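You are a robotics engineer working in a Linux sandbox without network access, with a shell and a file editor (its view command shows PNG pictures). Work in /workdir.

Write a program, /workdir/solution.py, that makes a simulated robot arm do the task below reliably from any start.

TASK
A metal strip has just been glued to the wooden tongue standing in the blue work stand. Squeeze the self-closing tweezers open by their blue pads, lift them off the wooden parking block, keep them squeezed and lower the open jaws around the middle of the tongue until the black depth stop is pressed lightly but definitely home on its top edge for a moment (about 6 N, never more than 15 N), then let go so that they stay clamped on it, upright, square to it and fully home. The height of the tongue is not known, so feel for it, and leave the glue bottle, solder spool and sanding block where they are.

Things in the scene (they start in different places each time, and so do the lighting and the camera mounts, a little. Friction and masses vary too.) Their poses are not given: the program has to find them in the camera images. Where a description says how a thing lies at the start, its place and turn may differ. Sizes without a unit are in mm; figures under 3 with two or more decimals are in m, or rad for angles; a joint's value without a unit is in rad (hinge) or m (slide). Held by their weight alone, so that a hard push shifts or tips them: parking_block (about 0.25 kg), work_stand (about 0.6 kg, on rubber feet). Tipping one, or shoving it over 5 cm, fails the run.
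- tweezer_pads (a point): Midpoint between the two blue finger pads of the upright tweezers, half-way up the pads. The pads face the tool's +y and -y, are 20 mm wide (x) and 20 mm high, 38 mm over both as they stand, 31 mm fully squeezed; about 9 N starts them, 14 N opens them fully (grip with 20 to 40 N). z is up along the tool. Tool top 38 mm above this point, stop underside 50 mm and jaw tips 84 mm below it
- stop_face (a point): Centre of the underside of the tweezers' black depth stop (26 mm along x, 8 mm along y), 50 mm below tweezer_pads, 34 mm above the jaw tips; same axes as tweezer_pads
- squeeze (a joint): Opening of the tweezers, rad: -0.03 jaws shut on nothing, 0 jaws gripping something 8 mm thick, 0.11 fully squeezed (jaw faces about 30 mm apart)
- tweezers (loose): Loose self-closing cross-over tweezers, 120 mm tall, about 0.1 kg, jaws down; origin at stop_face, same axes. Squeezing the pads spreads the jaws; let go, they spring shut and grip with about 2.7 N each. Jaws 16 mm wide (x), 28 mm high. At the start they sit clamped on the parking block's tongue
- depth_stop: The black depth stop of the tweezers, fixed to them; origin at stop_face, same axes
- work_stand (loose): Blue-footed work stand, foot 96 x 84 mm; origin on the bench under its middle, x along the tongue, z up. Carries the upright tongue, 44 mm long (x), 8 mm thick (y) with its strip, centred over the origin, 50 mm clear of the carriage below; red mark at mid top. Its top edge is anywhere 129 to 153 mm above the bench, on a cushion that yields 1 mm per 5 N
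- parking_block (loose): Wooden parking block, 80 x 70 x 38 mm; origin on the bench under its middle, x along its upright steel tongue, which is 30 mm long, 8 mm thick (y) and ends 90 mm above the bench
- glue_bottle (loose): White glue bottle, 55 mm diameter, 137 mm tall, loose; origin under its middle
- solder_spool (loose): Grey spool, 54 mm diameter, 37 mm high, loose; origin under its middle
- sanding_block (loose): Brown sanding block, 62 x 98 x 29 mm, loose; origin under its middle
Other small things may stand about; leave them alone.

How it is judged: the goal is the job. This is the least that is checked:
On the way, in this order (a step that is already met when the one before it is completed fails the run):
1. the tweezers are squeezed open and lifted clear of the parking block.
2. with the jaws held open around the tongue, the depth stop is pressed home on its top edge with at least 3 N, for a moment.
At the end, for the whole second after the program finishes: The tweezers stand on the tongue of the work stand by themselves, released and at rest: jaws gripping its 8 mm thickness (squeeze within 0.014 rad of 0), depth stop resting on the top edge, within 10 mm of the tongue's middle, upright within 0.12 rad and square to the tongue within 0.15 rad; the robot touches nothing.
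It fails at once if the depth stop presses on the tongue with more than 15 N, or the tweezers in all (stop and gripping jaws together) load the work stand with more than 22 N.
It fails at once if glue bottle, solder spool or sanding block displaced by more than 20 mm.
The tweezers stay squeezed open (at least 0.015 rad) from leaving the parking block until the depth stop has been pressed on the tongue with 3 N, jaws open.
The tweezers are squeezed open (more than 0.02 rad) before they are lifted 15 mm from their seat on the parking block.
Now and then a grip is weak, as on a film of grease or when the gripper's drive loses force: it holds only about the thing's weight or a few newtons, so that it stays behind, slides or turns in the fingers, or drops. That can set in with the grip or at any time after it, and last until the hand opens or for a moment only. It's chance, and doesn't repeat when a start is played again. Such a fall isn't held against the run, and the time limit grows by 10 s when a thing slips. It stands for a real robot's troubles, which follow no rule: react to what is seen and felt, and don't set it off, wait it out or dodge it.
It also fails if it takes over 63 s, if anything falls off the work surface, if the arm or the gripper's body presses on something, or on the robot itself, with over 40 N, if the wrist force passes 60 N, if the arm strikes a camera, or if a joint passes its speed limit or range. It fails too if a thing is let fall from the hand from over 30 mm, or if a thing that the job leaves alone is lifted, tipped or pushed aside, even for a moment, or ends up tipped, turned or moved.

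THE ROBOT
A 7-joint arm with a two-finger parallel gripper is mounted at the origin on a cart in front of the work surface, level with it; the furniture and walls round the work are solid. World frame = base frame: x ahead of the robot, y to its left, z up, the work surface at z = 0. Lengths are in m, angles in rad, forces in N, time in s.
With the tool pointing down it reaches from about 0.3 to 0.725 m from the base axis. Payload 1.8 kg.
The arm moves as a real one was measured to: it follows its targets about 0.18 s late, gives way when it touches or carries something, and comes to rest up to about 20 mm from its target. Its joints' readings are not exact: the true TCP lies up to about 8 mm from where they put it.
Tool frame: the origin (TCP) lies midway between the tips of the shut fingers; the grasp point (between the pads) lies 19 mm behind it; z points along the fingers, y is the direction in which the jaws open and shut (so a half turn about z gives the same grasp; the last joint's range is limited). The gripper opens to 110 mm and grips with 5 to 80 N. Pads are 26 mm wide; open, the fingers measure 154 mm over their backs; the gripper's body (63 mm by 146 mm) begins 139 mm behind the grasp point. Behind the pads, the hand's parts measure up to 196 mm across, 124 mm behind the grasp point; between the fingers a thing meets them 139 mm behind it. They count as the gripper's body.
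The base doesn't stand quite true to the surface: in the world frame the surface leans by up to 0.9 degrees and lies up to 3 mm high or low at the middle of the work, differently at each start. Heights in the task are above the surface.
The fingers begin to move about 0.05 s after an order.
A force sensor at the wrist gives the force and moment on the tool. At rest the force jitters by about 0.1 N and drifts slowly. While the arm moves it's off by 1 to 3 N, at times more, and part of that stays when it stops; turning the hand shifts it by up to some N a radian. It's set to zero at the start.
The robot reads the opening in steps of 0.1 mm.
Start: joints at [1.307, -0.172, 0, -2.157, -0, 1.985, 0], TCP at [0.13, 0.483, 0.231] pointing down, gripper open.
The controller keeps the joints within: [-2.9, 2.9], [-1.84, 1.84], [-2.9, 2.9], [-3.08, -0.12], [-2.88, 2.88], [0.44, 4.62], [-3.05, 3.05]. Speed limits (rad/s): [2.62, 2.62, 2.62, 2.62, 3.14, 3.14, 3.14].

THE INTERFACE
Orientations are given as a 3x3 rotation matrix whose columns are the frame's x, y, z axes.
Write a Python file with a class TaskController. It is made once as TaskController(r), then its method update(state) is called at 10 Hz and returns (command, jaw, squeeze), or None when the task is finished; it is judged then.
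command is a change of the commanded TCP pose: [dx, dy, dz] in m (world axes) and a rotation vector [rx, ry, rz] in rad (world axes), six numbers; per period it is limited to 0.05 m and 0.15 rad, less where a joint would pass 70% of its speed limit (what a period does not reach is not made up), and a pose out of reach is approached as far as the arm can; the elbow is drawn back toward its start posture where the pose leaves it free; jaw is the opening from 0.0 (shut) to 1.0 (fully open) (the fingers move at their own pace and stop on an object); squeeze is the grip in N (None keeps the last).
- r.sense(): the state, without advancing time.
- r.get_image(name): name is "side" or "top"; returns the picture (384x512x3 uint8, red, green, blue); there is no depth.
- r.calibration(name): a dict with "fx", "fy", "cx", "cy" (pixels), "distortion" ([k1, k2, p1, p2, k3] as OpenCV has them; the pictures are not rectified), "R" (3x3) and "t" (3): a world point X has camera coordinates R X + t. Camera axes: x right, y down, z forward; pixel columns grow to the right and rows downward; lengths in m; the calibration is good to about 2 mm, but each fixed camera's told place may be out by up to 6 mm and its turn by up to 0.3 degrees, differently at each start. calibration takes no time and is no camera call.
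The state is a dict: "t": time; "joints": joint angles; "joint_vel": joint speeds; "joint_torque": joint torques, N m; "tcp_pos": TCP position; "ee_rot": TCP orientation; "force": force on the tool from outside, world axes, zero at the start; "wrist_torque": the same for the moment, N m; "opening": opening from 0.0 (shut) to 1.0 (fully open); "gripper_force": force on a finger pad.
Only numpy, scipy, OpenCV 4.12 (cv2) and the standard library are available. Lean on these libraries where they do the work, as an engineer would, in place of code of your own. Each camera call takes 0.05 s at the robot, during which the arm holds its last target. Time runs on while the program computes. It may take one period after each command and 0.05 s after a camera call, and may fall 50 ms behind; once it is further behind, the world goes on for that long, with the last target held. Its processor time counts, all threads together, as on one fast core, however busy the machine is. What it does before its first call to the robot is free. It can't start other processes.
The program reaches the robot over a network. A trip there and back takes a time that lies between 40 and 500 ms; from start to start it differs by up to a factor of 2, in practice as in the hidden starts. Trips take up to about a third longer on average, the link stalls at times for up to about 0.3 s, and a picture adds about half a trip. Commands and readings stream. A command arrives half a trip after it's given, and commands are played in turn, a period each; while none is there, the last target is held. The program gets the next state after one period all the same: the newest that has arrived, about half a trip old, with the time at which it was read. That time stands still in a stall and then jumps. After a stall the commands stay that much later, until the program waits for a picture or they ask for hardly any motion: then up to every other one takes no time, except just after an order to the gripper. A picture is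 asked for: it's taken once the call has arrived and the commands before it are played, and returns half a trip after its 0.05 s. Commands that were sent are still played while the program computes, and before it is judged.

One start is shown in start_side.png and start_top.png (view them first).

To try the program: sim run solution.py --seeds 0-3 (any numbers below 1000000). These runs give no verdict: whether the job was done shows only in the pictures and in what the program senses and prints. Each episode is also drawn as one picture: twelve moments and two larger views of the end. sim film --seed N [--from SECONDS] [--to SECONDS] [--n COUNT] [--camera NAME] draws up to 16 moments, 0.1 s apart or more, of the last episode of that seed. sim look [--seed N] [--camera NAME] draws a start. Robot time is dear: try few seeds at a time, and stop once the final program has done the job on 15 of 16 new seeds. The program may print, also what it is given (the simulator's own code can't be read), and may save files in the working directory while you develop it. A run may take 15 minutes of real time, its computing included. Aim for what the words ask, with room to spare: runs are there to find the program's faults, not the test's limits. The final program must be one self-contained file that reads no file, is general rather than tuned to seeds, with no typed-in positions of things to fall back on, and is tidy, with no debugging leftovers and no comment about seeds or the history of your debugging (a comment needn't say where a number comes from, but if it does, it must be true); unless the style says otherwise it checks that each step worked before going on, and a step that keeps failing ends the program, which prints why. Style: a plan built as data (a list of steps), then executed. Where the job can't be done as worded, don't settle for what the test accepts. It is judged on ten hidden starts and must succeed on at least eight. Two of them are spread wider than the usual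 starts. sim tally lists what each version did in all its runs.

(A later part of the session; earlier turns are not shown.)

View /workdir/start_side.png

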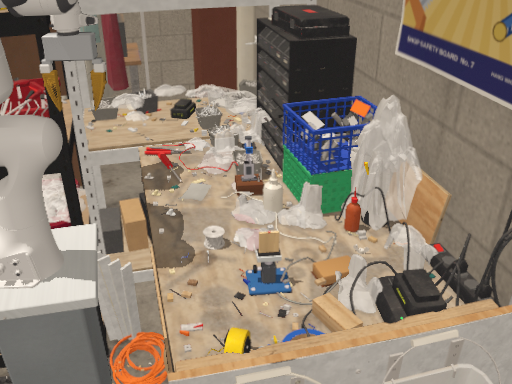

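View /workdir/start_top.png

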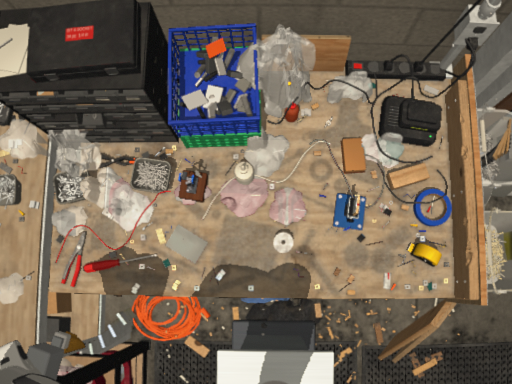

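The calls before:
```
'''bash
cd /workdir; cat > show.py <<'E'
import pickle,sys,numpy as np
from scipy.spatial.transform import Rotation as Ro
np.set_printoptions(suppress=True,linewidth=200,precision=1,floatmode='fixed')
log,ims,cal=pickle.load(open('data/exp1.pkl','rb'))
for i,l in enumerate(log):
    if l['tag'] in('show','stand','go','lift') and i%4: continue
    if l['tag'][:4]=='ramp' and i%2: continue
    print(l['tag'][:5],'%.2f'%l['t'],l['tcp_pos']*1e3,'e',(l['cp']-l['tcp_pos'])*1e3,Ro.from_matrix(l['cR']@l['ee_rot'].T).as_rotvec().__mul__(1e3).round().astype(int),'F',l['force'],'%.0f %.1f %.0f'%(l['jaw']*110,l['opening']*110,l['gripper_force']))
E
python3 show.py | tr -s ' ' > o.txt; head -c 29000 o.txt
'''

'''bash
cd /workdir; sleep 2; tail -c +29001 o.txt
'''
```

```text
go 0.00 [130.3 482.4 227.6] e [ 1.7 -1.7 0.0] [ 0 0 -7] F [0.0 0.0 0.0] 110 110.0 0
go 0.33 [131.1 482.2 227.6] e [ 37.5 -36.6 0.3] [ 0 -1 -145] F [-0.6 0.4 0.1] 110 110.0 0
go 0.75 [170.7 457.4 224.9] e [ 68.2 -79.4 3.7] [ 5 -11 -290] F [-0.2 1.1 -1.6] 110 110.0 0
go 1.14 [244.5 390.0 227.6] e [ 80.7 -94.9 1.8] [ 2 -7 -360] F [-2.0 -0.0 -1.0] 110 110.0 0
go 1.54 [330.9 302.6 229.1] e [ 78.2 -88.2 1.1] [ -2 -3 -355] F [-1.1 0.2 0.8] 110 110.0 0
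go 1.93 [400.5 215.6 229.4] e [ 72.3 -62.3 1.3] [ -9 -5 -285] F [-1.2 -0.1 -0.4] 110 110.0 0
go 2.34 [464.1 150.1 230.7] e [ 33.9 -21.1 0.3] [ 7 2 -137] F [-2.5 0.3 0.3] 110 110.0 0
go 2.74 [495.3 122.8 228.8] e [2.7 6.2 2.2] [ 15 3 -29] F [-2.7 -0.4 0.3] 110 110.0 0
go 3.14 [496.5 124.8 229.1] e [1.5 4.2 1.9] [ 15 3 -23] F [-3.0 0.4 -0.0] 110 110.0 0
corr 3.44 [496.6 124.5 229.6] e [1.8 5.7 1.7] [ 19 5 -25] F [-3.0 0.3 0.1] 77 110.0 0
corr 3.52 [496.6 124.4 229.7] e [2.5 7.9 2.3] [ 26 8 -34] F [-3.0 0.3 0.1] 77 110.0 0
corr 3.65 [496.6 124.5 229.7] e [2.8 9.0 2.7] [ 30 9 -38] F [-3.0 0.4 -0.2] 77 108.4 0
corr 3.71 [496.5 124.6 229.7] e [2.9 8.9 2.7] [ 30 9 -37] F [-2.8 0.5 -0.2] 77 93.1 0
corr 3.84 [496.4 125.9 229.7] e [3.0 7.6 2.6] [ 25 7 -33] F [-3.1 0.4 -0.2] 77 78.0 0
corr 3.93 [496.7 127.4 230.0] e [2.7 6.1 2.3] [ 19 7 -29] F [-3.3 0.4 -0.3] 77 77.1 0
corr 4.03 [497.5 128.4 230.5] e [1.9 5.1 1.9] [ 15 7 -26] F [-3.0 0.3 -0.1] 77 77.0 0
corr 4.13 [498.1 128.8 230.6] e [1.3 4.7 1.8] [ 14 7 -24] F [-2.9 0.3 -0.2] 77 77.0 0
corr 4.24 [498.3 128.9 230.5] e [1.1 4.6 1.9] [ 14 6 -23] F [-2.9 0.4 -0.1] 77 77.0 0
corr 4.34 [498.3 129.0 230.4] e [1.1 4.5 2.0] [ 14 6 -22] F [-3.0 0.3 -0.3] 77 77.0 0
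corr 4.44 [498.3 129.0 230.4] e [1.0 4.5 2.1] [ 14 7 -22] F [-3.1 0.3 -0.1] 77 77.0 0
corr 4.53 [498.3 129.0 230.4] e [0.9 4.4 2.4] [ 14 8 -23] F [-3.1 0.4 -0.3] 77 77.0 0
corr 4.64 [498.3 129.1 230.5] e [0.8 4.4 2.5] [ 14 8 -22] F [-3.1 0.3 -0.1] 77 77.0 0
corr 4.74 [498.3 129.1 230.5] e [0.8 4.4 2.4] [ 14 9 -22] F [-2.9 0.2 -0.2] 77 77.0 0
corr 4.83 [498.4 129.1 230.6] e [0.8 4.4 2.4] [ 14 9 -22] F [-3.1 0.3 -0.1] 77 77.0 0
corr 4.95 [498.5 129.1 230.7] e [0.6 4.3 2.2] [ 14 9 -21] F [-3.1 0.1 -0.0] 77 77.0 0
corr 5.03 [498.6 129.2 230.8] e [0.5 4.2 2.1] [ 14 9 -20] F [-3.0 0.2 -0.1] 77 77.0 0
corr 5.14 [498.8 129.3 230.9] e [0.4 4.2 2.1] [ 14 9 -20] F [-2.9 0.2 0.1] 77 77.0 0
corr 5.25 [498.8 129.2 230.9] e [0.3 4.2 2.1] [ 14 9 -19] F [-3.2 0.3 -0.1] 77 77.0 0
corr 5.34 [498.8 129.3 230.9] e [0.3 4.2 2.1] [ 14 9 -19] F [-3.0 0.3 0.0] 77 77.0 0
ramp0 6.07 [498.8 129.2 230.8] e [2.3 4.2 2.1] [ 14 9 -17] F [-3.1 0.3 -0.0] 77 77.0 0
ramp0 6.28 [499.0 129.3 230.9] e [4.1 4.2 2.1] [ 14 9 -17] F [-3.2 0.3 0.3] 77 77.0 0
ramp0 6.47 [500.5 129.2 231.1] e [4.7 4.2 1.9] [ 14 10 -16] F [-2.8 0.3 -0.1] 77 77.0 0
ramp0 6.65 [502.3 129.2 231.0] e [4.8 4.2 1.9] [ 14 11 -14] F [-3.0 0.3 0.0] 77 77.0 0
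ramp0 6.87 [504.7 129.3 230.9] e [4.4 4.2 2.0] [ 15 11 -12] F [-2.8 0.5 -0.1] 77 77.0 0
ramp0 7.06 [506.8 129.4 230.8] e [4.3 4.1 2.1] [ 15 11 -10] F [-2.9 0.3 -0.2] 77 77.0 0
ramp0 7.27 [509.0 129.5 230.8] e [0.1 4.0 2.2] [15 12 -9] F [-3.0 0.0 0.0] 77 77.0 0
ramp0 7.47 [510.9 129.5 230.7] e [-3.8 4.0 2.2] [15 12 -8] F [-3.0 0.1 0.3] 77 77.0 0
ramp0 7.67 [510.9 129.8 230.5] e [-5.8 3.7 2.4] [15 12 -8] F [-3.1 0.1 -0.0] 77 77.0 0
ramp0 7.88 [510.8 130.3 230.6] e [-7.7 3.2 2.4] [16 12 -9] F [-2.9 0.3 -0.0] 77 77.0 0
ramp0 8.06 [510.7 130.7 230.6] e [-9.6 2.8 2.4] [16 12 -9] F [-3.2 0.4 0.2] 77 77.0 0
ramp0 8.27 [510.6 131.2 230.6] e [-11.5 2.3 2.3] [ 16 12 -10] F [-3.0 0.2 -0.1] 77 77.0 0
ramp0 8.47 [510.5 131.6 230.6] e [-13.4 1.9 2.3] [ 16 12 -10] F [-2.9 0.2 0.0] 77 77.0 0
ramp0 8.67 [510.3 132.0 230.6] e [-15.2 1.4 2.3] [ 16 12 -11] F [-3.2 0.4 0.1] 77 77.0 0
ramp0 8.86 [510.1 132.4 230.5] e [-17.0 1.0 2.5] [ 16 12 -12] F [-3.1 0.1 0.2] 77 77.0 0
ramp0 9.07 [508.6 132.6 230.0] e [-17.5 0.8 3.0] [ 16 11 -12] F [-3.0 0.4 -0.1] 77 77.0 0
ramp0 9.27 [506.5 132.6 230.1] e [-17.4 0.9 2.8] [ 16 10 -13] F [-2.8 0.5 -0.1] 77 77.0 0
ramp0 9.47 [504.3 132.6 230.3] e [-17.2 0.9 2.7] [ 16 10 -14] F [-2.9 0.4 -0.1] 77 77.0 0
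ramp0 9.67 [502.1 132.6 230.4] e [-13.0 0.9 2.6] [ 15 10 -15] F [-2.7 0.3 -0.0] 77 77.0 0
ramp0 9.87 [500.1 132.5 230.4] e [-9.0 0.9 2.5] [ 15 9 -15] F [-3.1 0.2 -0.1] 77 77.0 0
ramp0 10.07 [500.0 132.3 230.6] e [-6.8 1.2 2.4] [ 15 9 -15] F [-2.9 0.4 -0.1] 77 77.0 0
ramp0 10.24 [500.1 131.8 230.6] e [-5.0 1.7 2.4] [ 15 9 -14] F [-2.8 0.3 0.1] 77 77.0 0
ramp0 10.47 [500.3 131.2 230.6] e [-3.1 2.2 2.3] [ 15 10 -13] F [-2.8 0.3 -0.0] 77 77.0 0
ramp0 10.66 [500.4 130.8 230.6] e [-1.2 2.7 2.3] [ 16 10 -12] F [-2.9 0.4 0.1] 77 77.0 0
ramp0 10.87 [500.5 130.3 230.6] e [-1.3 3.1 2.3] [ 16 10 -11] F [-3.0 0.4 -0.0] 77 77.0 0
ramp1 11.07 [500.6 129.9 230.6] e [-1.5 4.6 2.3] [ 16 10 -10] F [-2.8 0.4 0.0] 77 77.0 0
ramp1 11.27 [500.6 129.8 230.6] e [-1.5 6.7 2.3] [16 10 -9] F [-2.8 0.4 -0.2] 77 77.0 0
ramp1 11.43 [500.5 130.2 230.6] e [-1.4 8.3 2.4] [ 15 9 -10] F [-3.0 0.2 -0.2] 77 77.0 0
ramp1 11.67 [499.9 132.3 230.6] e [-0.8 8.2 2.3] [ 15 9 -13] F [-3.0 -0.1 -0.3] 77 77.0 0
ramp1 11.85 [499.5 134.0 230.6] e [-0.4 8.5 2.3] [ 15 9 -16] F [-3.1 0.0 0.2] 77 77.0 0
ramp1 12.07 [499.1 135.8 230.7] e [0.0 8.7 2.2] [ 14 9 -19] F [-2.8 -0.1 -0.1] 77 77.0 0
ramp1 12.25 [499.0 137.4 230.9] e [0.1 7.1 2.1] [ 14 10 -21] F [-2.9 0.4 0.0] 77 77.0 0
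ramp1 12.46 [499.0 139.2 230.8] e [0.1 3.2 2.1] [ 13 10 -22] F [-3.1 0.2 0.2] 77 77.0 0
ramp1 12.66 [499.2 140.1 230.7] e [-0.1 0.4 2.2] [ 14 10 -23] F [-3.1 0.3 0.2] 77 77.0 0
ramp1 12.85 [499.3 139.6 230.7] e [-0.2 -1.1 2.2] [ 14 10 -22] F [-2.9 0.5 0.2] 77 77.0 0
ramp1 13.07 [499.8 138.0 230.7] e [-0.7 -1.5 2.3] [ 14 10 -18] F [-2.9 0.2 0.2] 77 77.0 0
ramp1 13.27 [500.2 136.4 230.7] e [-1.1 -1.9 2.2] [ 14 10 -15] F [-2.7 0.7 0.0] 77 77.0 0
ramp1 13.44 [500.6 135.1 230.7] e [-1.4 -2.6 2.2] [ 14 10 -13] F [-3.1 0.2 -0.1] 77 77.0 0
ramp1 13.67 [501.0 133.4 230.7] e [-1.9 -2.9 2.3] [14 10 -9] F [-2.6 0.4 -0.0] 77 77.0 0
ramp1 13.86 [501.4 131.9 230.8] e [-2.3 -3.4 2.2] [14 10 -6] F [-2.8 0.6 -0.4] 77 77.0 0
ramp1 14.05 [501.8 130.4 230.7] e [-2.7 -3.9 2.3] [14 10 -3] F [-2.8 0.4 0.1] 77 77.0 0
ramp1 14.27 [502.2 128.7 230.7] e [-3.1 -4.2 2.2] [14 10 0] F [-2.9 0.3 0.0] 77 77.0 0
ramp1 14.47 [502.6 127.1 230.7] e [-3.5 -4.7 2.3] [14 9 3] F [-3.2 0.7 -0.2] 77 77.0 0
ramp1 14.67 [503.0 125.5 230.7] e [-3.9 -3.1 2.3] [14 9 6] F [-2.9 0.4 0.0] 77 77.0 0
ramp1 14.86 [503.4 123.9 230.7] e [-4.3 0.6 2.2] [14 9 9] F [-2.9 0.5 0.1] 77 77.0 0
ramp1 15.07 [503.7 122.8 230.7] e [-4.6 3.6 2.3] [14 9 9] F [-3.1 0.6 0.1] 77 77.0 0
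ramp1 15.25 [503.7 122.8 230.7] e [-4.6 5.6 2.2] [14 9 9] F [-3.0 0.4 -0.2] 77 77.0 0
ramp1 15.47 [503.7 123.0 230.7] e [-4.5 7.5 2.2] [14 9 9] F [-3.0 0.1 0.0] 77 77.0 0
ramp1 15.66 [503.4 124.2 230.8] e [-4.3 8.3 2.2] [14 10 7] F [-3.1 0.4 -0.2] 77 77.0 0
ramp1 15.86 [502.9 125.9 230.7] e [-3.8 7.6 2.3] [14 10 3] F [-3.3 0.4 -0.1] 77 77.0 0
ramp1 16.07 [502.6 127.4 230.8] e [-3.5 6.1 2.2] [15 10 0] F [-3.3 0.1 -0.2] 77 77.0 0
ramp2 16.26 [502.4 128.4 230.8] e [-3.2 5.1 4.2] [15 10 -2] F [-3.0 0.2 0.1] 77 77.0 0
ramp2 16.46 [502.3 128.4 230.7] e [-3.2 5.1 6.2] [15 10 -2] F [-3.1 0.1 -0.0] 77 77.0 0
ramp2 16.67 [502.4 128.4 230.8] e [-3.3 5.1 8.1] [15 10 -2] F [-3.1 0.1 -0.1] 77 77.0 0
ramp2 16.88 [503.4 128.7 232.0] e [-4.3 4.8 8.9] [14 12 -2] F [-3.1 0.3 -0.2] 77 77.0 0
ramp2 17.06 [504.8 129.0 233.6] e [-5.7 4.4 9.3] [13 16 -2] F [-3.1 0.1 0.1] 77 77.0 0
ramp2 17.27 [505.6 129.2 235.4] e [-6.5 4.3 9.6] [13 17 -2] F [-3.0 0.2 -0.2] 77 77.0 0
ramp2 17.47 [505.8 129.3 237.2] e [-6.7 4.2 5.7] [13 17 -2] F [-2.9 0.3 -0.1] 77 77.0 0
ramp2 17.67 [506.1 129.4 238.9] e [-7.0 4.1 2.1] [13 17 -2] F [-3.1 0.3 0.0] 77 77.0 0
ramp2 17.87 [506.3 129.4 239.1] e [-7.1 4.1 -0.2] [13 17 -2] F [-2.9 0.5 -0.1] 77 77.0 0
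ramp2 18.07 [506.3 129.4 239.1] e [-7.1 4.1 -2.1] [13 17 -2] F [-3.0 0.6 -0.0] 77 77.0 0
ramp2 18.27 [506.2 129.4 239.1] e [-7.1 4.1 -4.1] [13 17 -2] F [-2.9 0.4 -0.1] 77 77.0 0
ramp2 18.47 [506.2 129.4 238.6] e [-7.0 4.1 -5.7] [13 16 -2] F [-3.1 0.2 0.2] 77 77.0 0
ramp2 18.67 [505.9 129.3 237.2] e [-6.8 4.2 -6.2] [14 13 -2] F [-2.8 0.1 -0.1] 77 77.0 0
ramp2 18.85 [505.4 129.1 235.4] e [-6.2 4.4 -6.5] [15 10 -2] F [-2.6 0.5 0.2] 77 77.0 0
ramp2 19.07 [504.2 128.8 233.4] e [-5.1 4.6 -6.4] [16 6 -2] F [-2.9 -0.1 -0.1] 77 77.0 0
ramp2 19.27 [503.1 128.6 231.7] e [-4.0 4.9 -6.8] [17 3 -2] F [-2.8 0.0 -0.1] 77 77.0 0
ramp2 19.47 [502.0 128.3 229.9] e [-2.9 5.2 -7.0] [18 -1 -2] F [-2.9 0.0 0.1] 77 77.0 0
ramp2 19.67 [500.9 128.0 228.1] e [-1.8 5.5 -7.2] [18 -4 -2] F [-3.3 0.2 0.1] 77 77.0 0
ramp2 19.86 [499.8 127.7 226.4] e [-0.7 5.7 -3.5] [19 -8 -2] F [-2.9 0.1 -0.1] 77 77.0 0
ramp2 20.07 [499.2 127.6 224.5] e [-0.1 5.9 0.4] [ 20 -10 -2] F [-3.3 0.2 0.1] 77 77.0 0
ramp2 20.27 [499.1 127.6 224.1] e [0.0 5.9 2.8] [ 20 -10 -2] F [-2.9 0.5 -0.1] 77 77.0 0
ramp2 20.47 [499.1 127.5 224.2] e [-0.0 5.9 4.8] [ 20 -10 -2] F [-3.0 0.3 0.0] 77 77.0 0
ramp2 20.67 [499.1 127.6 224.1] e [0.0 5.9 6.8] [ 20 -10 -2] F [-2.9 0.3 -0.2] 77 77.0 0
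ramp2 20.84 [499.1 127.5 224.1] e [0.0 5.9 8.9] [ 20 -10 -2] F [-3.0 0.2 0.1] 77 77.0 0
ramp2 21.07 [499.7 127.8 224.8] e [-0.6 5.7 8.1] [20 -9 -2] F [-3.0 0.2 0.2] 77 77.0 0
down 21.27 [501.2 128.1 226.4] e [-2.1 5.4 4.4] [19 -6 -2] F [-2.7 0.4 -0.1] 77 77.0 0
down 21.36 [501.6 128.2 227.0] e [-2.7 5.4 -1.9] [19 -5 0] F [-2.9 0.4 -0.1] 77 77.0 0
down 21.43 [501.7 128.3 227.2] e [ -3.1 5.4 -10.8] [19 -6 1] F [-3.1 0.4 0.2] 77 77.0 0
down 21.57 [501.8 128.3 227.3] e [ -3.5 5.5 -21.6] [20 -7 3] F [-3.1 0.2 0.1] 77 77.0 0
down 21.67 [501.8 128.3 227.2] e [ -3.8 5.6 -33.9] [20 -8 6] F [-3.1 0.3 0.2] 77 77.0 0
down 21.76 [501.7 128.2 227.1] e [ -4.1 5.7 -46.9] [ 21 -10 8] F [-2.9 0.5 0.7] 77 77.0 0
down 21.87 [501.0 128.1 224.5] e [ -3.8 6.0 -57.3] [ 21 -12 11] F [-3.1 -0.1 1.3] 77 77.0 0
down 21.96 [500.8 128.2 218.1] e [ -4.0 6.0 -63.3] [ 21 -11 13] F [-3.0 0.4 0.6] 77 77.0 0
down 22.06 [500.5 128.4 207.3] e [ -4.1 5.8 -63.3] [ 21 -10 14] F [-2.5 -0.0 0.5] 77 77.0 0
down 22.17 [500.0 128.5 192.7] e [ -3.8 5.8 -57.4] [ 21 -10 15] F [-2.6 0.8 0.2] 77 77.0 0
down 22.27 [499.4 128.7 178.4] e [ -3.4 5.7 -48.8] [ 22 -10 16] F [-1.9 0.5 -0.1] 77 77.0 0
down 22.37 [498.8 128.7 164.5] e [ -2.8 5.7 -37.0] [ 22 -10 16] F [-3.4 0.3 -0.1] 77 77.0 0
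down 22.47 [498.2 128.7 152.1] e [ -2.2 5.7 -24.6] [ 22 -10 14] F [-2.8 0.1 0.2] 77 77.0 0
down 22.57 [497.5 128.7 141.6] e [ -1.6 5.8 -14.1] [ 22 -10 13] F [-2.6 0.6 -0.5] 77 77.0 0
down 22.66 [497.0 128.6 134.3] e [-1.0 5.8 -6.8] [ 22 -10 11] F [-2.8 -0.2 -0.1] 77 77.0 0
down 22.75 [496.4 128.4 129.5] e [-0.5 6.0 -2.0] [ 22 -11 11] F [-2.7 0.1 -0.5] 77 77.0 0
down 22.86 [496.2 128.3 127.4] e [-0.2 6.1 0.1] [ 22 -12 10] F [-2.7 0.5 -0.0] 77 77.0 0
down 22.97 [496.3 128.4 127.4] e [-0.4 6.0 0.1] [ 22 -12 10] F [-2.9 0.5 0.2] 77 77.0 0
down 23.07 [496.5 128.5 127.5] e [-0.2 6.1 -1.7] [ 23 -13 13] F [-2.8 0.7 0.2] 77 77.0 0
down 23.17 [496.5 128.5 127.5] e [ 0.5 6.3 -4.8] [ 24 -16 19] F [-2.9 0.4 0.3] 77 77.0 0
down 23.27 [496.5 128.5 127.5] e [ 0.9 6.5 -6.5] [ 25 -17 22] F [-2.9 0.5 0.3] 77 77.0 0
down 23.37 [496.6 128.5 127.5] e [ 0.8 6.5 -6.5] [ 25 -17 22] F [-2.9 0.3 0.2] 77 77.0 0
down 23.44 [496.9 128.6 127.6] e [ 0.5 6.4 -6.6] [ 25 -16 21] F [-2.9 0.4 0.1] 77 77.0 0
down 23.57 [497.9 129.0 126.9] e [-0.5 6.0 -5.9] [ 23 -11 16] F [-3.2 0.5 0.1] 77 77.0 0
down 23.67 [498.1 129.2 125.2] e [-0.7 5.8 -4.2] [22 -9 12] F [-3.2 0.2 0.2] 77 77.0 0
down 23.77 [497.7 129.2 123.5] e [-0.3 5.8 -2.5] [22 -9 10] F [-2.9 0.2 0.1] 77 77.0 0
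down 23.87 [497.6 129.1 122.9] e [-0.2 5.9 -1.9] [ 22 -10 10] F [-3.0 0.3 0.1] 77 77.0 0
down 23.97 [497.6 129.1 122.8] e [-0.1 5.9 -2.3] [ 22 -10 10] F [-2.7 0.5 0.3] 77 77.0 0
down 24.07 [497.7 129.1 122.8] e [-0.0 5.8 -3.2] [22 -9 9] F [-2.7 0.3 0.0] 77 77.0 0
down 24.17 [497.7 129.1 122.8] e [ 0.1 5.7 -3.6] [22 -9 9] F [-2.9 0.4 -0.1] 77 77.0 0
down 24.27 [497.7 129.1 122.9] e [ 0.0 5.8 -3.7] [22 -8 9] F [-3.0 0.2 0.0] 77 77.0 0
down 24.37 [497.7 129.1 122.8] e [ 0.0 5.8 -3.6] [22 -9 9] F [-2.7 0.3 0.1] 77 77.0 0
down 24.46 [497.8 129.2 122.7] e [-0.0 5.7 -3.5] [22 -8 9] F [-2.9 0.2 0.2] 77 77.0 0
down 24.57 [497.9 129.2 122.2] e [-0.1 5.7 -3.0] [22 -9 9] F [-3.0 0.2 0.0] 77 77.0 0
down 24.67 [497.9 129.3 121.8] e [-0.2 5.6 -2.6] [22 -9 9] F [-2.8 0.3 0.0] 77 77.0 0
down 24.77 [497.9 129.2 121.5] e [-0.1 5.6 -2.3] [22 -9 9] F [-2.7 0.2 0.0] 77 77.0 0
close 24.85 [497.9 129.2 121.4] e [-0.1 5.6 -2.2] [22 -9 9] F [-2.6 0.2 0.1] 55 77.0 0
close 25.49 [497.9 129.3 121.3] e [-0.1 5.6 -2.1] [22 -9 9] F [-2.8 0.3 -0.0] 55 77.0 0
close 25.58 [497.9 129.2 121.4] e [-0.1 5.6 -2.2] [22 -9 9] F [-2.9 0.4 0.1] 55 72.2 0
close 25.68 [497.9 129.3 121.4] e [-0.1 5.6 -2.2] [22 -9 9] F [-2.9 0.2 0.2] 55 57.2 0
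close 25.78 [497.9 129.3 121.3] e [-0.1 5.6 -2.2] [22 -9 9] F [-2.8 0.3 0.3] 55 55.2 0
close 25.88 [497.9 129.2 121.3] e [-0.1 5.6 -2.1] [22 -9 9] F [-2.8 0.5 0.2] 55 55.1 0
close 25.98 [497.9 129.3 121.3] e [-0.1 5.6 -2.1] [22 -9 9] F [-2.8 0.4 -0.1] 54 55.0 0
close 26.08 [497.9 129.3 121.4] e [-0.1 5.6 -2.2] [22 -9 9] F [-2.9 0.3 0.2] 53 55.0 0
close 26.18 [497.9 129.3 121.4] e [-0.2 5.6 -2.2] [22 -9 9] F [-2.8 0.3 0.1] 52 54.7 0
close 26.27 [497.9 129.3 121.4] e [-0.2 5.6 -2.2] [22 -9 9] F [-2.7 0.3 0.2] 51 53.8 0
close 26.38 [497.9 129.2 121.4] e [-0.1 5.6 -2.2] [22 -9 9] F [-2.9 0.3 0.2] 50 52.7 0
close 26.48 [497.9 129.2 121.3] e [-0.1 5.7 -2.1] [22 -9 9] F [-2.7 0.3 0.3] 49 51.6 0
close 26.57 [497.9 129.2 121.3] e [-0.1 5.6 -2.1] [22 -9 9] F [-2.8 0.4 0.1] 48 51.0 0
close 26.68 [497.9 129.2 121.3] e [-0.1 5.6 -2.1] [22 -9 9] F [-3.1 -0.5 0.7] 47 49.6 0
close 26.77 [497.9 129.3 121.4] e [-0.1 5.6 -2.2] [22 -9 9] F [-3.1 -0.7 0.6] 46 49.0 0
close 26.80 [497.9 129.3 121.3] e [-0.1 5.6 -2.1] [22 -9 9] F [-3.3 -0.7 0.6] 45 48.4 0
close 26.98 [497.9 129.2 121.3] e [-0.1 5.6 -2.1] [22 -9 9] F [-3.1 -0.7 0.6] 44 47.1 0
close 27.08 [497.8 129.3 121.3] e [-0.1 5.6 -2.1] [22 -9 9] F [-3.1 -0.8 0.5] 43 46.6 1
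close 27.18 [497.8 129.3 121.3] e [-0.1 5.6 -2.1] [22 -9 9] F [-3.1 -1.1 0.8] 42 45.8 0
close 27.26 [497.9 129.3 121.3] e [-0.1 5.6 -2.1] [22 -9 9] F [-3.0 -0.9 0.4] 41 45.1 0
close 27.37 [497.9 129.3 121.3] e [-0.1 5.6 -2.1] [22 -9 9] F [-3.1 -0.9 0.6] 40 44.0 1
close 27.47 [497.9 129.3 121.3] e [-0.1 5.6 -2.1] [22 -9 9] F [-3.2 -0.9 0.5] 39 43.0 1
close 27.59 [497.9 129.2 121.3] e [-0.1 5.7 -2.1] [22 -9 9] F [-3.0 -0.7 0.4] 38 41.6 0
close 27.68 [497.9 129.2 121.3] e [-0.1 5.7 -2.1] [22 -9 9] F [-3.3 -0.9 0.7] 37 40.7 1
close 27.78 [497.8 129.2 121.3] e [-0.1 5.6 -2.1] [22 -9 9] F [-3.2 -0.7 0.6] 36 39.6 1
close 27.85 [497.9 129.2 121.3] e [-0.1 5.6 -2.1] [22 -9 9] F [-3.1 -0.4 0.3] 35 39.2 0
close 27.98 [497.9 129.2 121.3] e [-0.1 5.6 -2.1] [22 -9 9] F [-3.1 -0.8 0.5] 34 37.8 1
close 28.08 [497.8 129.2 121.3] e [-0.1 5.6 -2.1] [22 -9 9] F [-2.9 0.1 0.4] 33 36.8 7
close 28.18 [497.8 129.2 121.2] e [-0.0 5.6 -2.0] [ 22 -10 9] F [-2.8 0.3 -0.7] 32 35.9 10
close 28.28 [497.7 129.2 120.9] e [ 0.1 5.6 -1.8] [ 22 -10 9] F [-2.6 0.2 -0.8] 31 34.9 10
close 28.35 [497.6 129.2 120.8] e [ 0.2 5.7 -1.6] [ 22 -10 9] F [-2.8 0.3 -0.0] 30 34.4 11
close 28.48 [497.5 129.2 120.5] e [ 0.3 5.6 -1.3] [ 22 -11 9] F [-2.5 0.2 -0.8] 29 33.1 13
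close 28.58 [497.3 129.2 120.2] e [ 0.5 5.7 -1.0] [ 22 -11 9] F [-2.7 0.0 -1.1] 28 32.0 14
close 28.67 [497.2 129.1 120.0] e [ 0.5 5.7 -0.8] [ 23 -12 9] F [-2.9 0.2 -1.0] 0 31.3 15
close 28.75 [497.2 129.1 119.9] e [ 0.6 5.7 -0.7] [ 23 -12 9] F [-2.8 0.2 -1.0] 0 30.5 16
close 28.88 [497.1 129.1 119.7] e [ 0.6 5.8 -0.5] [ 23 -12 9] F [-2.9 0.2 -1.1] 0 29.2 22
close 28.98 [497.1 129.1 119.7] e [ 0.7 5.7 -0.5] [ 23 -12 9] F [-2.8 0.2 -0.9] 0 28.8 30
close 29.07 [497.1 129.1 119.6] e [ 0.7 5.7 -0.4] [ 23 -12 9] F [-2.9 0.2 -0.9] 0 28.8 30
close 29.18 [497.1 129.1 119.6] e [ 0.7 5.8 -0.4] [ 23 -12 9] F [-2.8 0.4 -0.9] 0 28.8 30
close 29.28 [497.1 129.1 119.7] e [ 0.7 5.7 -0.5] [ 23 -12 9] F [-2.7 0.4 -1.2] 0 28.8 30
close 29.38 [497.1 129.2 119.7] e [ 0.6 5.7 -0.5] [ 23 -12 9] F [-2.9 0.4 -1.0] 0 28.8 30
lift 30.35 [497.1 129.1 119.6] e [ 0.7 5.8 25.9] [ 23 -12 9] F [-2.7 0.2 -1.0] 0 28.8 30
lift 30.75 [502.7 130.6 131.5] e [-5.0 4.3 70.2] [19 3 10] F [-3.6 0.2 -2.0] 0 28.8 30
lift 31.14 [504.2 131.0 189.5] e [-6.4 3.9 64.1] [17 8 9] F [-3.1 0.1 -1.5] 0 28.8 30
lift 31.55 [503.9 131.0 245.1] e [-6.1 3.9 24.1] [16 12 9] F [-3.0 0.4 -0.5] 0 28.8 30
lift 31.95 [505.2 131.3 262.8] e [-7.4 3.6 6.4] [15 14 10] F [-3.1 0.4 -1.1] 0 28.8 30
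show 32.84 [504.7 131.1 262.7] e [-20.4 -29.5 14.1] [ 16 15 -25] F [-3.2 0.3 -1.0] 0 28.8 30
show 33.24 [497.9 105.9 270.7] e [-46.7 -85.6 24.7] [ 14 6 -76] F [-2.3 0.7 -0.1] 0 28.8 30
show 33.63 [468.3 27.4 292.0] e [ -58.5 -109.0 26.7] [ 1 3 -100] F [-2.5 0.6 -0.0] 0 28.8 30
show 34.04 [423.5 -79.0 317.0] e [-52.4 -97.7 23.5] [ 1 4 -92] F [-4.1 -0.4 -1.6] 0 28.8 30
show 34.43 [ 379.5 -171.8 333.1] e [-33.1 -65.6 21.3] [ -1 10 -59] F [-3.5 0.1 -1.8] 0 28.8 30
show 34.84 [ 350.4 -233.0 349.9] e [ -8.4 -24.5 9.0] [-1 19 14] F [-4.3 -0.3 -0.9] 0 28.8 30
show 35.24 [ 344.5 -256.2 353.6] e [ -8.3 -75.1 21.9] [ 2 15 115] F [-3.7 1.5 -1.7] 0 28.8 30
show 35.64 [ 334.6 -325.0 370.0] e [ -6.6 -112.3 29.2] [ 10 17 165] F [-3.0 0.9 -0.7] 0 28.8 30
show 36.04 [ 322.7 -427.2 393.9] e [ -2.1 -105.4 26.6] [ 1 21 156] F [-3.4 0.6 -1.3] 0 28.8 30
show 36.43 [ 315.0 -519.2 417.1] e [ 2.4 -54.7 12.7] [-6 19 88] F [-2.9 -1.2 -1.1] 0 28.8 30
show 36.84 [ 311.5 -568.5 411.6] e [ 6.0 -5.5 18.2] [-39 -6 32] F [-3.2 -1.9 -2.7] 0 28.8 30
show 37.70 [ 322.0 -573.5 426.1] e [-4.6 -0.5 3.7] [ -1 11 -150] F [-2.8 0.1 -1.0] 0 28.8 30
show 38.10 [ 321.1 -572.8 426.5] e [-3.6 -1.2 3.3] [ 2 10 -501] F [-3.4 0.4 -1.1] 0 28.8 30
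show 38.52 [ 318.9 -573.2 425.5] e [-1.4 -0.7 4.3] [ 7 4 -558] F [-3.1 1.3 -0.7] 0 28.8 30
show 38.92 [ 316.4 -573.6 424.5] e [ 1.1 -0.3 5.3] [ 11 -1 -296] F [-3.9 2.4 -1.2] 0 28.8 30
show 39.32 [ 315.5 -573.7 424.1] e [ 2.0 -0.3 5.7] [ 14 -4 -45] F [-3.8 2.9 -1.0] 0 28.8 30
stand 40.44 [ 319.1 -571.9 421.2] e [ 5.6 11.3 3.3] [ 9 -4 41] F [-3.7 3.1 -0.8] 0 28.8 30
stand 40.83 [ 328.3 -571.6 417.7] e [ 24.4 63.0 -13.8] [ 19 4 248] F [-3.5 2.5 -0.7] 0 28.8 30
stand 41.25 [ 363.5 -518.3 402.9] e [ 31.1 87.3 -29.8] [ 6 5 366] F [-3.3 2.1 -0.8] 0 28.8 30
stand 41.63 [ 404.9 -437.3 373.1] e [ 37.4 94.8 -35.1] [-11 -1 430] F [-3.7 0.8 -2.4] 0 28.8 30
stand 42.02 [ 440.0 -360.0 342.4] e [ 48.1 102.4 -38.1] [-14 -10 480] F [-3.8 0.7 -0.7] 0 28.8 30
stand 42.44 [ 486.9 -264.8 304.3] e [ 37.1 73.8 -26.4] [-10 -16 376] F [-3.0 0.3 -0.7] 0 28.8 30
stand 42.84 [ 519.1 -193.0 276.7] e [ 23.1 35.7 -12.2] [ -9 -14 214] F [-1.8 -0.1 -1.1] 0 28.8 30
stand 43.24 [ 536.5 -151.7 262.7] e [ 6.5 -4.1 1.2] [-12 -11 44] F [-2.1 0.0 -1.2] 0 28.8 30
stand 43.64 [ 539.2 -147.1 259.5] e [ 4.4 -9.4 1.5] [-15 -14 21] F [-1.8 -0.5 -0.9] 0 28.8 30
stand 44.04 [ 539.9 -148.1 259.1] e [ 8.0 -14.6 -22.7] [-28 -34 55] F [-2.2 -0.1 -0.4] 0 28.8 30
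stand 44.44 [ 545.5 -153.0 235.0] e [ 2.4 -9.6 1.4] [-22 -11 23] F [-1.4 -0.9 -1.6] 0 28.8 30
stand 44.84 [ 545.3 -153.0 230.2] e [ 1.8 -10.3 7.5] [-27 -11 20] F [-1.7 -0.4 -1.1] 0 28.8 30
stand 45.24 [ 545.2 -153.7 230.2] e [ 1.6 -9.7 7.9] [-26 -12 18] F [-2.2 -0.4 -0.9] 0 28.8 30
press 45.64 [ 545.1 -154.0 230.3] e [ 1.6 -9.4 5.9] [-22 -13 16] F [-1.5 -0.4 -1.1] 0 28.8 30
press 46.27 [ 545.1 -154.2 230.2] e [ 1.7 -9.2 4.0] [-22 -13 16] F [-1.8 -0.4 -1.0] 0 28.8 30
press 46.38 [ 545.1 -154.2 230.2] e [ 1.7 -9.2 2.0] [-22 -13 16] F [-1.8 -0.5 -1.0] 0 28.8 30
press 46.48 [ 545.2 -154.2 230.3] e [ 1.6 -9.2 -0.1] [-22 -13 16] F [-1.8 -0.5 -0.9] 0 28.8 30
press 46.56 [ 545.4 -154.3 230.3] e [ 1.4 -9.1 -2.1] [-22 -12 16] F [-2.0 -0.6 -0.8] 0 28.8 30
press 46.67 [ 545.7 -154.4 229.6] e [ 1.1 -9.0 -3.5] [-21 -11 16] F [-1.9 -0.4 -0.8] 0 28.8 30
press 46.77 [ 545.6 -154.5 228.3] e [ 1.1 -9.0 -4.1] [-21 -10 16] F [-1.8 -0.7 -0.8] 0 28.8 30
press 46.88 [ 545.3 -154.4 226.2] e [ 1.5 -9.0 -4.0] [-21 -10 16] F [-1.8 -0.4 -1.0] 0 28.8 30
press 46.98 [ 545.0 -154.4 224.4] e [ 1.7 -9.1 -4.2] [-21 -10 16] F [-2.0 -0.4 -0.4] 0 28.8 30
press 47.07 [ 544.7 -154.3 222.6] e [ 2.0 -9.2 -4.5] [-20 -10 16] F [-2.0 -0.3 -0.9] 0 28.8 30
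press 47.17 [ 544.4 -154.2 220.6] e [ 2.3 -9.2 -4.5] [-20 -10 16] F [-2.1 -0.3 -1.1] 0 28.8 30
press 47.27 [ 544.2 -154.2 218.9] e [ 2.6 -9.3 -4.7] [-20 -10 16] F [-1.9 -0.3 -0.7] 0 28.8 30
press 47.38 [ 543.9 -154.1 217.1] e [ 2.8 -9.3 -5.0] [-20 -9 16] F [-1.9 -0.7 -0.6] 0 28.8 30
press 47.48 [ 543.7 -154.1 215.3] e [ 3.0 -9.3 -5.1] [-20 -9 16] F [-1.8 -0.5 -0.6] 0 28.8 30
press 47.58 [ 543.7 -154.1 213.4] e [ 3.1 -9.4 -5.2] [-20 -9 16] F [-1.8 -0.7 -0.8] 0 28.8 30
press 47.68 [ 543.6 -154.1 211.1] e [ 3.1 -9.3 -4.9] [-20 -9 16] F [-1.9 -0.4 -0.7] 0 28.8 30
press 47.75 [ 543.6 -154.2 209.7] e [ 3.1 -9.3 -5.6] [-20 -9 16] F [-1.7 -0.4 -0.6] 0 28.8 30
press 47.88 [ 543.7 -154.2 207.2] e [ 3.1 -9.3 -5.0] [-20 -9 16] F [-1.8 -0.0 -0.6] 0 28.8 30
press 47.98 [ 543.7 -154.2 205.0] e [ 3.1 -9.3 -3.5] [-20 -9 16] F [-1.7 -0.4 -0.6] 0 28.8 30
press 48.07 [ 543.7 -154.2 203.3] e [ 3.1 -9.3 -2.5] [-19 -9 16] F [-1.5 -0.7 -0.6] 0 28.8 30
press 48.17 [ 543.7 -154.3 201.2] e [ 3.0 -9.2 -1.1] [-19 -9 16] F [-1.5 -0.4 -1.0] 0 28.8 30
press 48.28 [ 543.8 -154.4 199.2] e [ 3.0 -9.0 0.2] [-19 -9 16] F [-1.6 -0.6 -0.9] 0 28.8 30
press 48.38 [ 543.8 -154.6 198.0] e [ 3.0 -8.8 0.6] [-19 -9 16] F [-1.8 -0.6 -0.9] 0 28.8 30
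press 48.48 [ 543.8 -154.6 197.2] e [ 2.9 -8.8 0.8] [-19 -9 16] F [-1.7 -0.6 -0.7] 0 28.8 30
press 48.56 [ 543.8 -154.7 196.7] e [ 3.0 -8.8 0.6] [-19 -9 16] F [-1.6 -0.6 -0.7] 0 28.8 30
press 48.65 [ 543.9 -154.7 196.3] e [ 2.9 -8.8 0.3] [-19 -9 16] F [-1.9 -0.6 -0.8] 0 28.8 30
press 48.76 [ 543.9 -154.7 195.7] e [ 2.9 -8.7 0.1] [-18 -9 16] F [-1.7 -0.5 -0.8] 0 28.8 30
press 48.88 [ 543.9 -154.8 195.0] e [ 2.9 -8.6 0.2] [-18 -8 16] F [-1.6 -0.7 -0.7] 0 28.8 30
press 48.98 [ 543.9 -154.9 194.3] e [ 2.9 -8.6 0.2] [-18 -8 16] F [-1.7 -0.6 -0.4] 0 28.8 30
press 49.08 [ 543.9 -154.9 193.6] e [ 2.9 -8.5 0.2] [-18 -8 16] F [-1.7 -0.8 -0.5] 0 28.8 30
press 49.17 [ 544.0 -154.9 192.9] e [ 2.8 -8.5 0.2] [-18 -8 16] F [-1.6 -0.7 -0.7] 0 28.8 30
press 49.26 [ 544.0 -155.0 192.3] e [ 2.8 -8.4 0.1] [-18 -8 16] F [-1.5 -0.6 -0.7] 0 28.8 30
press 49.36 [ 544.0 -155.1 191.6] e [ 2.8 -8.4 0.0] [-18 -8 16] F [-1.7 -0.8 -0.8] 0 28.8 30
press 49.48 [ 544.0 -155.1 190.8] e [ 2.7 -8.3 0.1] [-18 -8 16] F [-1.5 -0.8 -0.7] 0 28.8 30
press 49.57 [ 544.1 -155.2 190.2] e [ 2.7 -8.3 0.1] [-18 -8 16] F [-1.6 -0.7 -0.6] 0 28.8 30
press 49.67 [ 544.1 -155.2 189.5] e [ 2.7 -8.2 0.1] [-18 -8 16] F [-1.8 -1.0 -0.7] 0 28.8 30
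press 49.77 [ 544.1 -155.3 188.8] e [ 2.6 -8.1 0.1] [-17 -8 16] F [-1.4 -1.1 -0.6] 0 28.8 30
press 49.88 [ 544.2 -155.4 188.1] e [ 2.6 -8.1 0.0] [-17 -8 16] F [-1.8 -1.1 -0.6] 0 28.8 30
press 49.98 [ 544.2 -155.4 187.4] e [ 2.6 -8.0 0.0] [-17 -8 16] F [-1.9 -0.8 -0.5] 0 28.8 30
press 50.08 [ 544.2 -155.4 186.7] e [ 2.5 -8.0 0.0] [-17 -7 16] F [-1.7 -0.8 -0.6] 0 28.8 30
press 50.17 [ 544.2 -155.5 186.0] e [ 2.5 -8.0 0.0] [-17 -7 16] F [-1.7 -0.9 -0.4] 0 28.8 30
press 50.27 [ 544.3 -155.6 185.4] e [ 2.5 -7.9 -0.1] [-17 -7 16] F [-1.7 -1.0 -0.7] 0 28.8 30
press 50.38 [ 544.3 -155.6 184.7] e [ 2.5 -7.9 0.0] [-17 -7 16] F [-1.8 -0.9 -0.4] 0 28.8 30
press 50.47 [ 544.3 -155.6 184.0] e [ 2.4 -7.8 -0.1] [-17 -7 16] F [-1.7 -1.0 -0.2] 0 28.8 30
press 50.58 [ 544.4 -155.8 183.3] e [ 2.4 -7.7 -0.1] [-17 -7 16] F [-1.8 -1.0 -0.2] 0 28.8 30
press 50.65 [ 544.4 -155.8 182.8] e [ 2.4 -7.7 -0.3] [-17 -7 16] F [-1.6 -1.0 -0.2] 0 28.8 30
press 50.75 [ 544.4 -155.8 182.1] e [ 2.3 -7.7 -0.2] [-17 -7 16] F [-1.6 -1.1 -0.5] 0 28.8 30
press 50.88 [ 544.4 -155.8 181.2] e [ 2.4 -7.7 0.0] [-17 -7 16] F [-1.5 -0.9 -0.5] 0 28.8 30
press 50.98 [ 544.4 -155.8 180.4] e [ 2.4 -7.6 0.0] [-17 -7 16] F [-1.6 -0.8 -0.4] 0 28.8 30
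press 51.08 [ 544.4 -155.8 179.7] e [ 2.4 -7.6 0.1] [-17 -7 16] F [-1.6 -0.8 -0.6] 0 28.8 30
press 51.16 [ 544.4 -155.8 179.1] e [ 2.4 -7.7 -0.0] [-17 -7 16] F [-2.0 -0.7 -0.7] 0 28.8 30
press 51.27 [ 544.4 -155.8 178.3] e [ 2.4 -7.7 0.0] [-17 -7 16] F [-1.8 -0.5 -0.9] 0 28.8 30
press 51.38 [ 544.4 -155.8 177.6] e [ 2.4 -7.6 0.0] [-17 -7 16] F [-1.7 -0.7 -0.7] 0 28.8 30
press 51.46 [ 544.4 -155.8 177.0] e [ 2.4 -7.7 -0.1] [-17 -7 16] F [-1.7 -0.6 -0.8] 0 28.8 30
press 51.56 [ 544.4 -155.8 176.3] e [ 2.4 -7.7 -0.1] [-17 -7 16] F [-1.7 -0.9 -0.8] 0 28.8 30
press 51.67 [ 544.4 -155.8 175.6] e [ 2.4 -7.7 -0.0] [-17 -7 16] F [-1.9 -0.8 -0.8] 0 28.8 30
press 51.75 [ 544.4 -155.7 175.0] e [ 2.4 -7.7 -0.1] [-17 -7 16] F [-1.6 -0.8 -0.6] 0 28.8 30
press 51.87 [ 544.4 -155.8 174.2] e [ 2.4 -7.6 -0.0] [-17 -7 16] F [-1.4 -1.1 -0.5] 0 28.8 30
press 51.98 [ 544.3 -155.8 173.4] e [ 2.4 -7.7 0.1] [-17 -7 16] F [-1.8 -0.8 -0.7] 0 28.8 30
press 52.08 [ 544.4 -155.8 172.7] e [ 2.4 -7.6 0.0] [-17 -7 16] F [-1.7 -1.1 -0.9] 0 28.8 30
press 52.17 [ 544.3 -155.8 172.0] e [ 2.4 -7.7 0.1] [-17 -7 16] F [-1.8 -0.9 -0.6] 0 28.8 30
press 52.26 [ 544.4 -155.8 171.4] e [ 2.4 -7.7 -0.1] [-17 -7 16] F [-1.6 -1.0 -0.6] 0 28.8 30
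press 52.37 [ 544.3 -155.8 170.6] e [ 2.4 -7.7 0.0] [-17 -7 16] F [-1.4 -0.8 -0.6] 0 28.8 30
press 52.48 [ 544.3 -155.8 169.9] e [ 2.4 -7.7 0.1] [-17 -7 16] F [-1.7 -0.9 -0.7] 0 28.8 30
press 52.57 [ 544.4 -155.7 169.3] e [ 2.4 -7.7 -0.0] [-17 -7 16] F [-1.6 -1.0 -0.5] 0 28.8 30
press 52.67 [ 544.4 -155.8 168.5] e [ 2.4 -7.7 0.1] [-17 -7 16] F [-1.6 -1.0 -0.3] 0 28.8 30
press 52.77 [ 544.4 -155.8 167.9] e [ 2.4 -7.7 -0.0] [-17 -7 16] F [-1.5 -0.8 -0.7] 0 28.8 30
press 52.88 [ 544.3 -155.8 167.1] e [ 2.4 -7.7 0.1] [-17 -7 16] F [-1.8 -0.6 -0.6] 0 28.8 30
press 52.97 [ 544.3 -155.7 166.4] e [ 2.4 -7.7 0.0] [-17 -7 16] F [-1.7 -0.8 -0.4] 0 28.8 30
press 53.08 [ 544.3 -155.7 165.6] e [ 2.4 -7.8 0.2] [-17 -7 16] F [-1.8 -0.7 -0.6] 0 28.8 30
press 53.17 [ 544.3 -155.7 165.0] e [ 2.4 -7.7 0.1] [-17 -7 16] F [-1.6 -0.8 -0.6] 0 28.8 30
press 53.27 [ 544.3 -155.8 164.2] e [ 2.4 -7.7 0.1] [-17 -7 16] F [-1.6 -0.8 -0.7] 0 28.8 30
press 53.38 [ 544.3 -155.7 163.5] e [ 2.4 -7.7 0.2] [-17 -7 16] F [-1.8 -0.8 -0.6] 0 28.8 30
press 53.47 [ 544.3 -155.8 162.9] e [ 2.5 -7.7 0.1] [-17 -7 16] F [-1.9 -0.8 -0.6] 0 28.8 30
press 53.58 [ 544.3 -155.7 162.2] e [ 2.4 -7.7 0.1] [-17 -7 16] F [-1.8 -0.8 -0.6] 0 28.8 30
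press 53.64 [ 544.3 -155.7 161.7] e [ 2.4 -7.7 -0.1] [-17 -7 16] F [-1.8 -0.9 -0.7] 0 28.8 30
press 53.77 [ 544.3 -155.7 160.7] e [ 2.4 -7.7 0.1] [-17 -7 16] F [-1.8 -0.9 -0.6] 0 28.8 30
press 53.78 [ 544.3 -155.8 160.7] e [ 2.5 -7.7 -0.5] [-17 -7 16] F [-1.8 -0.8 -0.7] 0 28.8 30
press 53.98 [ 544.3 -155.7 159.3] e [ 2.4 -7.7 0.1] [-17 -7 16] F [-1.7 -0.8 -0.6] 0 28.8 30
press 54.08 [ 544.4 -155.7 158.7] e [ 2.4 -7.8 0.1] [-17 -7 16] F [-1.9 -0.7 0.2] 0 28.8 30
press 54.17 [ 544.5 -155.6 158.6] e [ 2.2 -7.8 -0.6] [-17 -7 15] F [-1.9 -0.8 0.3] 0 28.8 30
press 54.27 [ 544.6 -155.5 158.6] e [ 2.1 -7.9 -1.2] [-17 -7 15] F [-1.9 -0.6 0.5] 0 28.8 30
press 54.38 [ 544.6 -155.6 158.6] e [ 2.1 -7.9 -1.9] [-16 -6 15] F [-2.2 -0.4 1.0] 0 28.8 30
press 54.48 [ 544.7 -155.5 158.5] e [ 2.0 -8.0 -2.5] [-16 -6 15] F [-2.0 -0.4 1.4] 0 28.8 30
press 54.58 [ 544.8 -155.4 158.5] e [ 1.9 -8.0 -3.2] [-16 -6 15] F [-2.4 -0.6 1.8] 0 28.8 30
press 54.68 [ 545.0 -155.4 158.4] e [ 1.8 -8.1 -3.9] [-16 -6 15] F [-2.3 -0.4 2.1] 0 28.8 30
press 54.77 [ 545.0 -155.4 158.4] e [ 1.7 -8.1 -4.5] [-16 -5 15] F [-2.4 -0.2 2.8] 0 28.8 30
hold 54.88 [ 545.1 -155.3 158.4] e [ 1.6 -8.1 -4.5] [-16 -5 15] F [-2.6 -0.3 3.1] 0 28.8 30
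hold 54.98 [ 545.2 -155.3 158.3] e [ 1.5 -8.2 -4.5] [-16 -5 14] F [-2.6 -0.2 3.6] 0 28.8 30
hold 55.07 [ 545.3 -155.2 158.3] e [ 1.4 -8.3 -4.5] [-16 -4 14] F [-2.8 -0.1 3.9] 0 28.8 30
hold 55.18 [ 545.4 -155.1 158.2] e [ 1.4 -8.3 -4.4] [-16 -4 14] F [-2.9 0.1 4.3] 0 28.8 30
hold 55.26 [ 545.5 -155.1 158.3] e [ 1.3 -8.4 -4.4] [-16 -4 14] F [-2.9 0.2 4.3] 0 28.8 30
hold 55.38 [ 545.4 -155.1 158.3] e [ 1.3 -8.3 -4.4] [-16 -4 14] F [-3.0 0.3 4.4] 0 28.8 30
hold 55.47 [ 545.4 -155.2 158.3] e [ 1.3 -8.3 -4.4] [-16 -4 14] F [-2.8 0.1 4.4] 0 28.8 30
hold 55.58 [ 545.4 -155.1 158.3] e [ 1.3 -8.3 -4.4] [-16 -4 14] F [-2.8 0.3 4.3] 0 28.8 30
hold 55.67 [ 545.4 -155.2 158.3] e [ 1.3 -8.3 -4.4] [-16 -4 14] F [-3.0 0.1 4.4] 0 28.8 30
hold 55.77 [ 545.4 -155.1 158.3] e [ 1.3 -8.3 -4.4] [-16 -4 14] F [-2.7 0.3 4.5] 0 28.8 30
open 55.88 [ 545.4 -155.2 158.3] e [ 1.3 -8.3 -4.4] [-16 -4 14] F [-2.9 0.1 4.5] 30 28.8 30
open 56.48 [ 545.4 -155.2 158.3] e [ 1.3 -8.3 -4.4] [-16 -4 14] F [-2.9 0.2 4.3] 31 28.8 30
open 56.57 [ 545.4 -155.1 158.2] e [ 1.3 -8.3 -4.4] [-16 -4 14] F [-2.8 0.2 4.2] 32 28.8 30
open 56.67 [ 546.1 -155.5 158.4] e [ 0.7 -8.0 -4.6] [-15 -2 14] F [-2.3 -0.3 4.1] 33 30.1 14
open 56.79 [ 546.8 -156.2 158.6] e [-0.0 -7.3 -4.8] [-14 0 15] F [-3.0 0.4 4.4] 34 31.5 7
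open 56.88 [ 546.6 -155.6 158.4] e [ 0.1 -7.8 -4.5] [-14 0 14] F [-2.5 0.2 4.1] 35 32.1 4
open 56.98 [ 545.9 -154.7 157.4] e [ 0.9 -8.8 -3.6] [-15 -2 13] F [-2.4 0.5 2.5] 36 33.1 1
open 57.07 [ 544.9 -153.7 156.3] e [ 1.9 -9.7 -2.4] [-15 -5 11] F [-2.0 1.1 1.7] 37 33.9 1
open 57.17 [ 544
```

```text
.0 -152.5 154.8] e [ 2.8 -10.9 -0.9] [-16 -8 10] F [-2.2 1.8 1.7] 38 34.8 1
open 57.27 [ 543.7 -151.9 154.2] e [ 3.0 -11.6 -0.4] [-16 -9 9] F [-2.2 1.6 1.3] 39 35.9 1
open 57.38 [ 543.7 -151.9 154.1] e [ 3.1 -11.6 -0.3] [-16 -9 9] F [-2.1 1.3 1.5] 40 36.8 1
open 57.49 [ 543.7 -151.9 154.0] e [ 3.1 -11.6 -0.1] [-16 -9 9] F [-2.2 1.0 1.2] 41 38.2 1
open 57.59 [ 543.7 -151.8 153.7] e [ 3.1 -11.6 0.1] [-16 -9 9] F [-2.1 1.1 1.0] 42 39.2 1
open 57.69 [ 543.7 -151.9 153.5] e [ 3.1 -11.6 0.3] [-17 -9 9] F [-1.8 1.1 1.0] 43 40.2 1
open 57.77 [ 543.8 -151.9 153.4] e [ 3.0 -11.5 0.5] [-17 -9 9] F [-1.8 1.1 1.1] 77 40.8 1
open 57.89 [ 543.9 -152.3 153.3] e [ 2.9 -11.2 0.5] [-16 -8 10] F [-1.8 0.9 1.1] 77 42.2 0
open 57.98 [ 544.0 -152.7 153.3] e [ 2.8 -10.8 0.5] [-16 -8 10] F [-1.9 0.8 1.1] 77 42.8 0
open 58.09 [ 544.2 -153.5 153.1] e [ 2.5 -9.9 0.8] [-16 -7 11] F [-1.9 -0.5 0.5] 77 69.9 0
open 58.19 [ 544.2 -154.3 152.5] e [ 2.6 -9.1 1.3] [-16 -7 13] F [-2.1 -0.3 0.2] 77 76.2 0
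open 58.28 [ 544.1 -154.7 152.2] e [ 2.6 -8.8 4.5] [-16 -7 13] F [-1.9 -0.1 0.2] 77 76.8 0
open 58.40 [ 544.1 -154.7 152.0] e [ 2.7 -8.8 12.3] [-16 -7 13] F [-1.9 -0.3 0.1] 77 77.0 0
open 58.48 [ 544.1 -154.7 152.0] e [ 2.6 -8.8 23.5] [-16 -7 13] F [-1.9 -0.4 0.2] 77 77.0 0
open 58.59 [ 544.1 -154.6 152.0] e [ 2.6 -8.8 37.1] [-16 -7 13] F [-1.6 -0.2 0.3] 77 77.0 0
open 58.70 [ 544.2 -154.6 152.1] e [ 2.5 -8.8 51.8] [-16 -7 13] F [-1.8 -0.4 -0.1] 77 77.0 0
open 58.79 [ 545.2 -155.0 153.4] e [ 1.5 -8.5 65.3] [-15 -5 13] F [-2.1 -0.2 -0.6] 77 77.0 0
open 58.89 [ 548.8 -156.0 159.1] e [-2.0 -7.5 73.2] [-12 5 13] F [-1.2 -0.1 -1.0] 77 77.0 0
open 58.99 [ 550.8 -156.6 169.8] e [-4.0 -6.9 73.7] [-11 9 13] F [-2.0 -0.8 -0.9] 77 77.0 0
open 59.09 [ 551.4 -156.9 184.8] e [-4.7 -6.6 66.3] [-10 11 14] F [-2.0 -1.1 -0.3] 77 77.0 0
open 59.15 [ 551.5 -157.0 194.5] e [-4.7 -6.5 59.4] [-10 11 14] F [-1.3 -0.1 0.1] 77 77.0 0
open 59.29 [ 551.4 -157.1 217.9] e [-4.6 -6.4 36.0] [-8 15 14] F [-1.7 -0.0 0.6] 77 77.0 0
open 59.39 [ 551.2 -157.1 231.5] e [-4.4 -6.4 22.4] [-8 17 14] F [-2.2 -0.8 1.2] 77 77.0 0
open 59.49 [ 551.2 -157.1 241.2] e [-4.5 -6.3 12.7] [-7 19 14] F [-1.7 -0.3 1.3] 77 77.0 0
```

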